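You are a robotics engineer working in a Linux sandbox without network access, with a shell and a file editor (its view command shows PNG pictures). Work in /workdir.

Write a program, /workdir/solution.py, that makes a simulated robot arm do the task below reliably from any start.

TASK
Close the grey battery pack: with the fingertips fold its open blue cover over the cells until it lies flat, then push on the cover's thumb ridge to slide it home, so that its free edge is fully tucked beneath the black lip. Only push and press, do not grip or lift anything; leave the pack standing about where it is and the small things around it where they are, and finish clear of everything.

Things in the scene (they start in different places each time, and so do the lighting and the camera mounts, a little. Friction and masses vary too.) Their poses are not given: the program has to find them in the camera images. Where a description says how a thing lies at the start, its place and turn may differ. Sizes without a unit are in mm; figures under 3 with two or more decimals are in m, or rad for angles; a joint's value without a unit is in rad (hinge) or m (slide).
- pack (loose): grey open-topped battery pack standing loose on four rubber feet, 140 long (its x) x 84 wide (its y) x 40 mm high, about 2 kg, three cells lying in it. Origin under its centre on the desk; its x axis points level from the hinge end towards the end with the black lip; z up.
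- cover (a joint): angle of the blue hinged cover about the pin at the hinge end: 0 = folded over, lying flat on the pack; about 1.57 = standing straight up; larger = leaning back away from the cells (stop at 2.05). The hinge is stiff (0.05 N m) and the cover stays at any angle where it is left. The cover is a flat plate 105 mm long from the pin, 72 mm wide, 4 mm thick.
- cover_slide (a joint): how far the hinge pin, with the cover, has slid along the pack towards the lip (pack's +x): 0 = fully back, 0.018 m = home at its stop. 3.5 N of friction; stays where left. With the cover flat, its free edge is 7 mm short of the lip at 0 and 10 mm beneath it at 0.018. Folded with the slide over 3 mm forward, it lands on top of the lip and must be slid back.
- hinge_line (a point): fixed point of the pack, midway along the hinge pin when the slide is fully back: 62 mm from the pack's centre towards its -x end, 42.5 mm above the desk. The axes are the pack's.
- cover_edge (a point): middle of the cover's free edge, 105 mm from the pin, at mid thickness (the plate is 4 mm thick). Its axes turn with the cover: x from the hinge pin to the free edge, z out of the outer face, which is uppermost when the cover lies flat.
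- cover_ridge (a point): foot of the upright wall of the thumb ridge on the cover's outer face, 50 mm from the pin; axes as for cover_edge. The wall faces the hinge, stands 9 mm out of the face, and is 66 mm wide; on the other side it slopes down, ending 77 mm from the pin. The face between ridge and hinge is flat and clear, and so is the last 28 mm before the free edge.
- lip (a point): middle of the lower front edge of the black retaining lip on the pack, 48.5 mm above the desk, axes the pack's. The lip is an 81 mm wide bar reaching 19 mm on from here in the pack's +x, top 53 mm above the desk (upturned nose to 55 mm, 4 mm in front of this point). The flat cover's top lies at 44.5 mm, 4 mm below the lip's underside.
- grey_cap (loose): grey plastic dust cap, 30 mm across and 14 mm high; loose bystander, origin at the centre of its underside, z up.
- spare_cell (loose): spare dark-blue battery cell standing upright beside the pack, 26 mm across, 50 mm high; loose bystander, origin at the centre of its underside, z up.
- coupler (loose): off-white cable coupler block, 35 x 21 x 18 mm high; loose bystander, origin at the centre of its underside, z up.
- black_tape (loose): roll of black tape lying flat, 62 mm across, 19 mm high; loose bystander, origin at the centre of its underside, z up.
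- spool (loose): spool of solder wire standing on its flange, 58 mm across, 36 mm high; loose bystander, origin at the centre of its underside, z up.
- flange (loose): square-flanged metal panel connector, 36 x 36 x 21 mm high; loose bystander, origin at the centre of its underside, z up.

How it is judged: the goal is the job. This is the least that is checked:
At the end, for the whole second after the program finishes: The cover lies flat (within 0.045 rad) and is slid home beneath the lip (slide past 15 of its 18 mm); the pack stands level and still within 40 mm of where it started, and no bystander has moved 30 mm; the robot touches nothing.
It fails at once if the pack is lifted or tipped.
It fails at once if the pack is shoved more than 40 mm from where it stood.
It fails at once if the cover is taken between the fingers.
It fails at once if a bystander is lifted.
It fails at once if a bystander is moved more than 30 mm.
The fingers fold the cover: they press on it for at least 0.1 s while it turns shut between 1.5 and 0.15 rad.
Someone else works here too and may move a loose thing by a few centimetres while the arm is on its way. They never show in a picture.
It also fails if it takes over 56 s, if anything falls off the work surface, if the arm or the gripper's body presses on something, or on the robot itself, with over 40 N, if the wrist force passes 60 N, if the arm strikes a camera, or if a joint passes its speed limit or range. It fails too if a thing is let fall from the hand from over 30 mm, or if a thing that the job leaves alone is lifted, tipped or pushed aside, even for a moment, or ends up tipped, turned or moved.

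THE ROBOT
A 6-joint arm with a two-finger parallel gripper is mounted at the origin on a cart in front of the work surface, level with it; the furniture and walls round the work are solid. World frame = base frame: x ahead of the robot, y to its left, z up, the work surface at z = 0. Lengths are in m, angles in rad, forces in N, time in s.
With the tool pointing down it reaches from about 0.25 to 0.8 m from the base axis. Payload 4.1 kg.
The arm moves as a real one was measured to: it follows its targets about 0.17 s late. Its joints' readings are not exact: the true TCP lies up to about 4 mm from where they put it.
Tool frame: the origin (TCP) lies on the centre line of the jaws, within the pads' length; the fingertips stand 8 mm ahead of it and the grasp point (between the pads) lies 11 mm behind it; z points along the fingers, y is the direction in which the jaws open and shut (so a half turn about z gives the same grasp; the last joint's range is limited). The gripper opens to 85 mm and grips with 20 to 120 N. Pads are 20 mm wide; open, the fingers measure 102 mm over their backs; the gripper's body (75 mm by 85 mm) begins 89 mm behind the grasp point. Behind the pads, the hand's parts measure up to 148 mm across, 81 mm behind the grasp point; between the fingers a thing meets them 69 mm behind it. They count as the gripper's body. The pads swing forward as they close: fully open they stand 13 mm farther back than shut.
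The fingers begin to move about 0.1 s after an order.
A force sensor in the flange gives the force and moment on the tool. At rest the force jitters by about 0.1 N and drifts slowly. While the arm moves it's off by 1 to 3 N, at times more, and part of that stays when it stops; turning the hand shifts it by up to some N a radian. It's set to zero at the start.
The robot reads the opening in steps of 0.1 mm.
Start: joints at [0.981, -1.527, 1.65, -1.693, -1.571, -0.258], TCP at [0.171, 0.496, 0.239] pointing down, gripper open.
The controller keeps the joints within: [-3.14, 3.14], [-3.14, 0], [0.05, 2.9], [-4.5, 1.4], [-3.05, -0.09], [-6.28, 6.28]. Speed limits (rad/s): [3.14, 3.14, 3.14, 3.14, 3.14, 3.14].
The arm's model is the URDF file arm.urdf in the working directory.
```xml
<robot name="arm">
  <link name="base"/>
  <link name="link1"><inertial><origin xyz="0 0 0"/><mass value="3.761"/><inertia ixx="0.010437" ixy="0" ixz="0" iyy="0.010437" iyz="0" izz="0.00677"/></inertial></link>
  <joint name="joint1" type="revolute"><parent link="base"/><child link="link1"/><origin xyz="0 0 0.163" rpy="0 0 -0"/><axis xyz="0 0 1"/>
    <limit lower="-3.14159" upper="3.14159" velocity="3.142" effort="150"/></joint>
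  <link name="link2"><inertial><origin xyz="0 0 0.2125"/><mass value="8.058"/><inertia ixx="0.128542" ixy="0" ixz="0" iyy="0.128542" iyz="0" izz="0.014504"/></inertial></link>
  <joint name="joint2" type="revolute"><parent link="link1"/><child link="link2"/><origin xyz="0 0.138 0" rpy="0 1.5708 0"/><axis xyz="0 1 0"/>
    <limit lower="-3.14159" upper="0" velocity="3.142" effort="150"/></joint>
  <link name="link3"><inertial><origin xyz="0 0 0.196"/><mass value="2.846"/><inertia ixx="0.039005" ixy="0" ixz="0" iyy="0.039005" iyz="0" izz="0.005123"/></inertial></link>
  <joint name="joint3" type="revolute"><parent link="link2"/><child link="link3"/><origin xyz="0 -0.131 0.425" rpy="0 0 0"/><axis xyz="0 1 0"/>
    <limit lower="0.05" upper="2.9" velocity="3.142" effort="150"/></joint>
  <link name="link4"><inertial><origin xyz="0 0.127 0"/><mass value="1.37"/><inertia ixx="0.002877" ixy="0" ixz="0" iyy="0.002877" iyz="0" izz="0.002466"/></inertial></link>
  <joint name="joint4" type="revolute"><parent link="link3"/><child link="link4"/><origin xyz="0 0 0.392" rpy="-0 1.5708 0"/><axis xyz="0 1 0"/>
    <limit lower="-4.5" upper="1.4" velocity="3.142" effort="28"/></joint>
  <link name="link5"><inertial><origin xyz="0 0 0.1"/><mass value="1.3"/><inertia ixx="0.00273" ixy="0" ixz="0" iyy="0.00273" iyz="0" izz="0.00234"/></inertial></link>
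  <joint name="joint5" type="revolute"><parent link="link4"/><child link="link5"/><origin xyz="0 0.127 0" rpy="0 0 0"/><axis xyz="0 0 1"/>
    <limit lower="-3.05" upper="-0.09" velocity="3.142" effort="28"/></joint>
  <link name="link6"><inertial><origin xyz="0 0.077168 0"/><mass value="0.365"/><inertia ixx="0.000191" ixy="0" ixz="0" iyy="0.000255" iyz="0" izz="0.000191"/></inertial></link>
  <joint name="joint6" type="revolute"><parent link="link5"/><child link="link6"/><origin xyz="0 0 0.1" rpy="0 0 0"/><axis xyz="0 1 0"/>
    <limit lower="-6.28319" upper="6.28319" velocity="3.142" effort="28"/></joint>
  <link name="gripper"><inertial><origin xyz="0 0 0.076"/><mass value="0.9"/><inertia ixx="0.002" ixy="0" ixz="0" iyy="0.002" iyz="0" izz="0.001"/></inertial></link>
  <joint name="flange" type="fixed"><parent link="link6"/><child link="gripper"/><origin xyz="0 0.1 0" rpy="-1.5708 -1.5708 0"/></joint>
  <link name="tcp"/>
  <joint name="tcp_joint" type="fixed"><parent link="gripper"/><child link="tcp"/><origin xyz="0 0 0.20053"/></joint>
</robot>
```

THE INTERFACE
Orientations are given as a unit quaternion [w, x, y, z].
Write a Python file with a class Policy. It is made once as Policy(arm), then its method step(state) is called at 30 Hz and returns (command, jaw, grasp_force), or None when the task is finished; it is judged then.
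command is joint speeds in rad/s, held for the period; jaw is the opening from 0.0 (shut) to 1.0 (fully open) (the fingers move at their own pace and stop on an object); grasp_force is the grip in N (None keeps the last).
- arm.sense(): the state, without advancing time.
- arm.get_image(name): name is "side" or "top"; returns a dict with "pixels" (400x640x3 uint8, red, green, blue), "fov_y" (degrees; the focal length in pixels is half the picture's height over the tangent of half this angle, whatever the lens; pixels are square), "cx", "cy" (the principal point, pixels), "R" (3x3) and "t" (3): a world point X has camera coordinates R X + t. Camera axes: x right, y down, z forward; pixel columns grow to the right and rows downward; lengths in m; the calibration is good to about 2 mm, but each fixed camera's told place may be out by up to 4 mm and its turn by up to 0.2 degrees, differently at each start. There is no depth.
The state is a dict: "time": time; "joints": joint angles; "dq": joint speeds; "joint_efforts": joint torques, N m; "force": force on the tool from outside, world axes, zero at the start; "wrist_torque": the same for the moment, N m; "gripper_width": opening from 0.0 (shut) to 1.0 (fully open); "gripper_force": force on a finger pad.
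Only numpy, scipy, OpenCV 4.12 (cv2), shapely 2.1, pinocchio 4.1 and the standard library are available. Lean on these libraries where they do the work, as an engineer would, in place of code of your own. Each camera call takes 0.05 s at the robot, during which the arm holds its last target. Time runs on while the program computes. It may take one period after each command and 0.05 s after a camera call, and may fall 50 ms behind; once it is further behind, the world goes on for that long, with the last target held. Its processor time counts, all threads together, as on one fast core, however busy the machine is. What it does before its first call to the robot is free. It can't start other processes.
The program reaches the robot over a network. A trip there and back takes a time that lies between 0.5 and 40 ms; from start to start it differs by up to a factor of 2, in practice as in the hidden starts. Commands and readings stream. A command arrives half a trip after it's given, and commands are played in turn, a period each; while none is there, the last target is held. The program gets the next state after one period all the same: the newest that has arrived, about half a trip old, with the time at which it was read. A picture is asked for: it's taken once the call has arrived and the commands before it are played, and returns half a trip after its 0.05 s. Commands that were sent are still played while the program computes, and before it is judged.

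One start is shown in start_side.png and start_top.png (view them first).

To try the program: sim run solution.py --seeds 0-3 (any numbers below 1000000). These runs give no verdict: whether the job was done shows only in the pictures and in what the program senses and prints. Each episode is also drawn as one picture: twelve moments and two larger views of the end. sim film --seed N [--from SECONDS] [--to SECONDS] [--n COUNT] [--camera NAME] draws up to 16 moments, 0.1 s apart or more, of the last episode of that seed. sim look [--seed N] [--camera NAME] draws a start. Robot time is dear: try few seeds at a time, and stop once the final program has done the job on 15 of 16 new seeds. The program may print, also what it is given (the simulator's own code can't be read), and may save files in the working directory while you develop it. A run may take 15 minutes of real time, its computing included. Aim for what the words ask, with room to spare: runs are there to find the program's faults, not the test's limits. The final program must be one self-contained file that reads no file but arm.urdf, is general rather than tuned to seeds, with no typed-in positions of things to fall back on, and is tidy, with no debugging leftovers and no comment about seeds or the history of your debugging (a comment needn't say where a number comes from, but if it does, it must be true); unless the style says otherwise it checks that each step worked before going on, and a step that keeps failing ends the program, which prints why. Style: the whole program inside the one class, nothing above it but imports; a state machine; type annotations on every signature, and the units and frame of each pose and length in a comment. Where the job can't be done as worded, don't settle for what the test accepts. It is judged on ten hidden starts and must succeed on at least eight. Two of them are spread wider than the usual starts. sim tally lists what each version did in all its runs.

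View /workdir/start_side.png

View /workdir/start_top.png

```bash
cd /workdir; ls -la; sim --help; sim run --help; sim look --help; sim film --help; nproc; python3 -V
```

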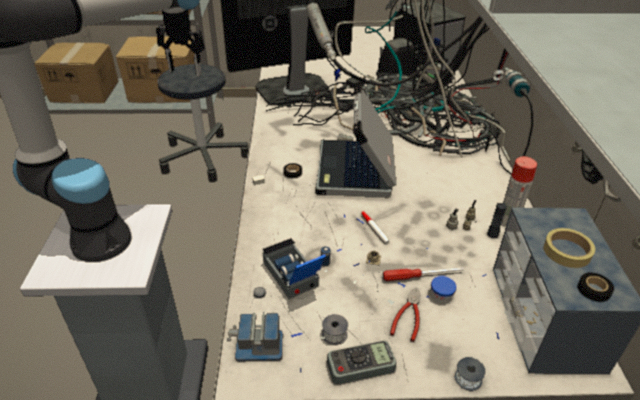

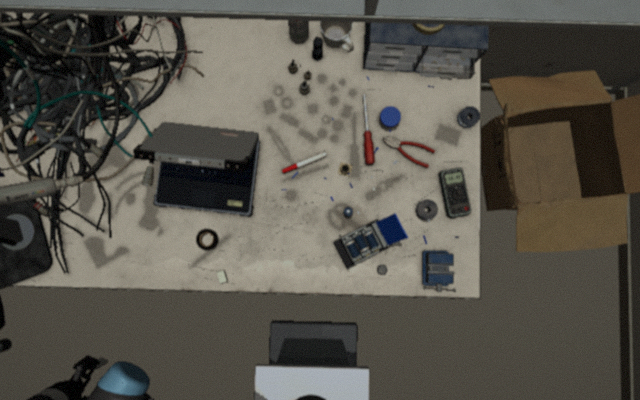

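```text
total 892
drwxr-xr-x  3 agent agent   4096 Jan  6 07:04 .
drwxr-xr-x 23 root  root    4096 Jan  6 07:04 ..
-rw-r--r--  1 agent agent   2854 Jan  1  1970 arm.urdf
drwxr-xr-x  2 agent agent   4096 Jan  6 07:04 pics
-rw-r--r--  1 agent agent 449708 Jan  1  1970 start_side.png
-rw-r--r--  1 agent agent 445777 Jan  1  1970 start_top.png
usage: sim [-h] {run,look,film,tally} ...

positional arguments:
  {run,look,film,tally}

options:
  -h, --help            show this help message and exit
usage: sim run [-h] [--seeds SEEDS] [--film] program

positional arguments:
  program

options:
  -h, --help     show this help message and exit
  --seeds SEEDS
  --film
usage: sim look [-h] [--seed SEED] [--camera CAMERA]

options:
  -h, --help       show this help message and exit
  --seed SEED
  --camera CAMERA
usage: sim film [-h] [--seed SEED] [--from START] [--to STOP] [--n N]
                [--camera CAMERA]

options:
  -h, --help       show this help message and exit
  --seed SEED
  --from START
  --to STOP
  --n N
  --camera CAMERA
4
Python 3.13.15
```

```bash
cd /workdir; cat arm.urdf | head -5; for s in 0 1 2; do sim look --seed $s; done; ls -la pics; python3 -c "import matplotlib, PIL; print('ok')"
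```

```text
<robot name="arm">
  <link name="base"/>
  <link name="link1"><inertial><origin xyz="0 0 0"/><mass value="3.761"/><inertia ixx="0.010437" ixy="0" ixz="0" iyy="0.010437" iyz="0" izz="0.00677"/></inertial></link>
  <joint name="joint1" type="revolute"><parent link="base"/><child link="link1"/><origin xyz="0 0 0.163" rpy="0 0 -0"/><axis xyz="0 0 1"/>
    <limit lower="-3.14159" upper="3.14159" velocity="3.142" effort="150"/></joint>
picture: /workdir/pics/look_1.png
picture: /workdir/pics/look_2.png
picture: /workdir/pics/look_3.png
total 1316
drwxr-xr-x 2 agent agent   4096 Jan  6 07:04 .
drwxr-xr-x 3 agent agent   4096 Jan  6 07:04 ..
-rw-r--r-- 1 agent agent 444495 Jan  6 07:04 look_1.png
-rw-r--r-- 1 agent agent 441567 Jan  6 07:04 look_2.png
-rw-r--r-- 1 agent agent 446628 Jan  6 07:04 look_3.png
Traceback (most recent call last):
  File "<string>", line 1, in <module>
    import matplotlib, PIL; print('ok')
    ^^^^^^^^^^^^^^^^^^^^^^
ModuleNotFoundError: No module named 'matplotlib'
```

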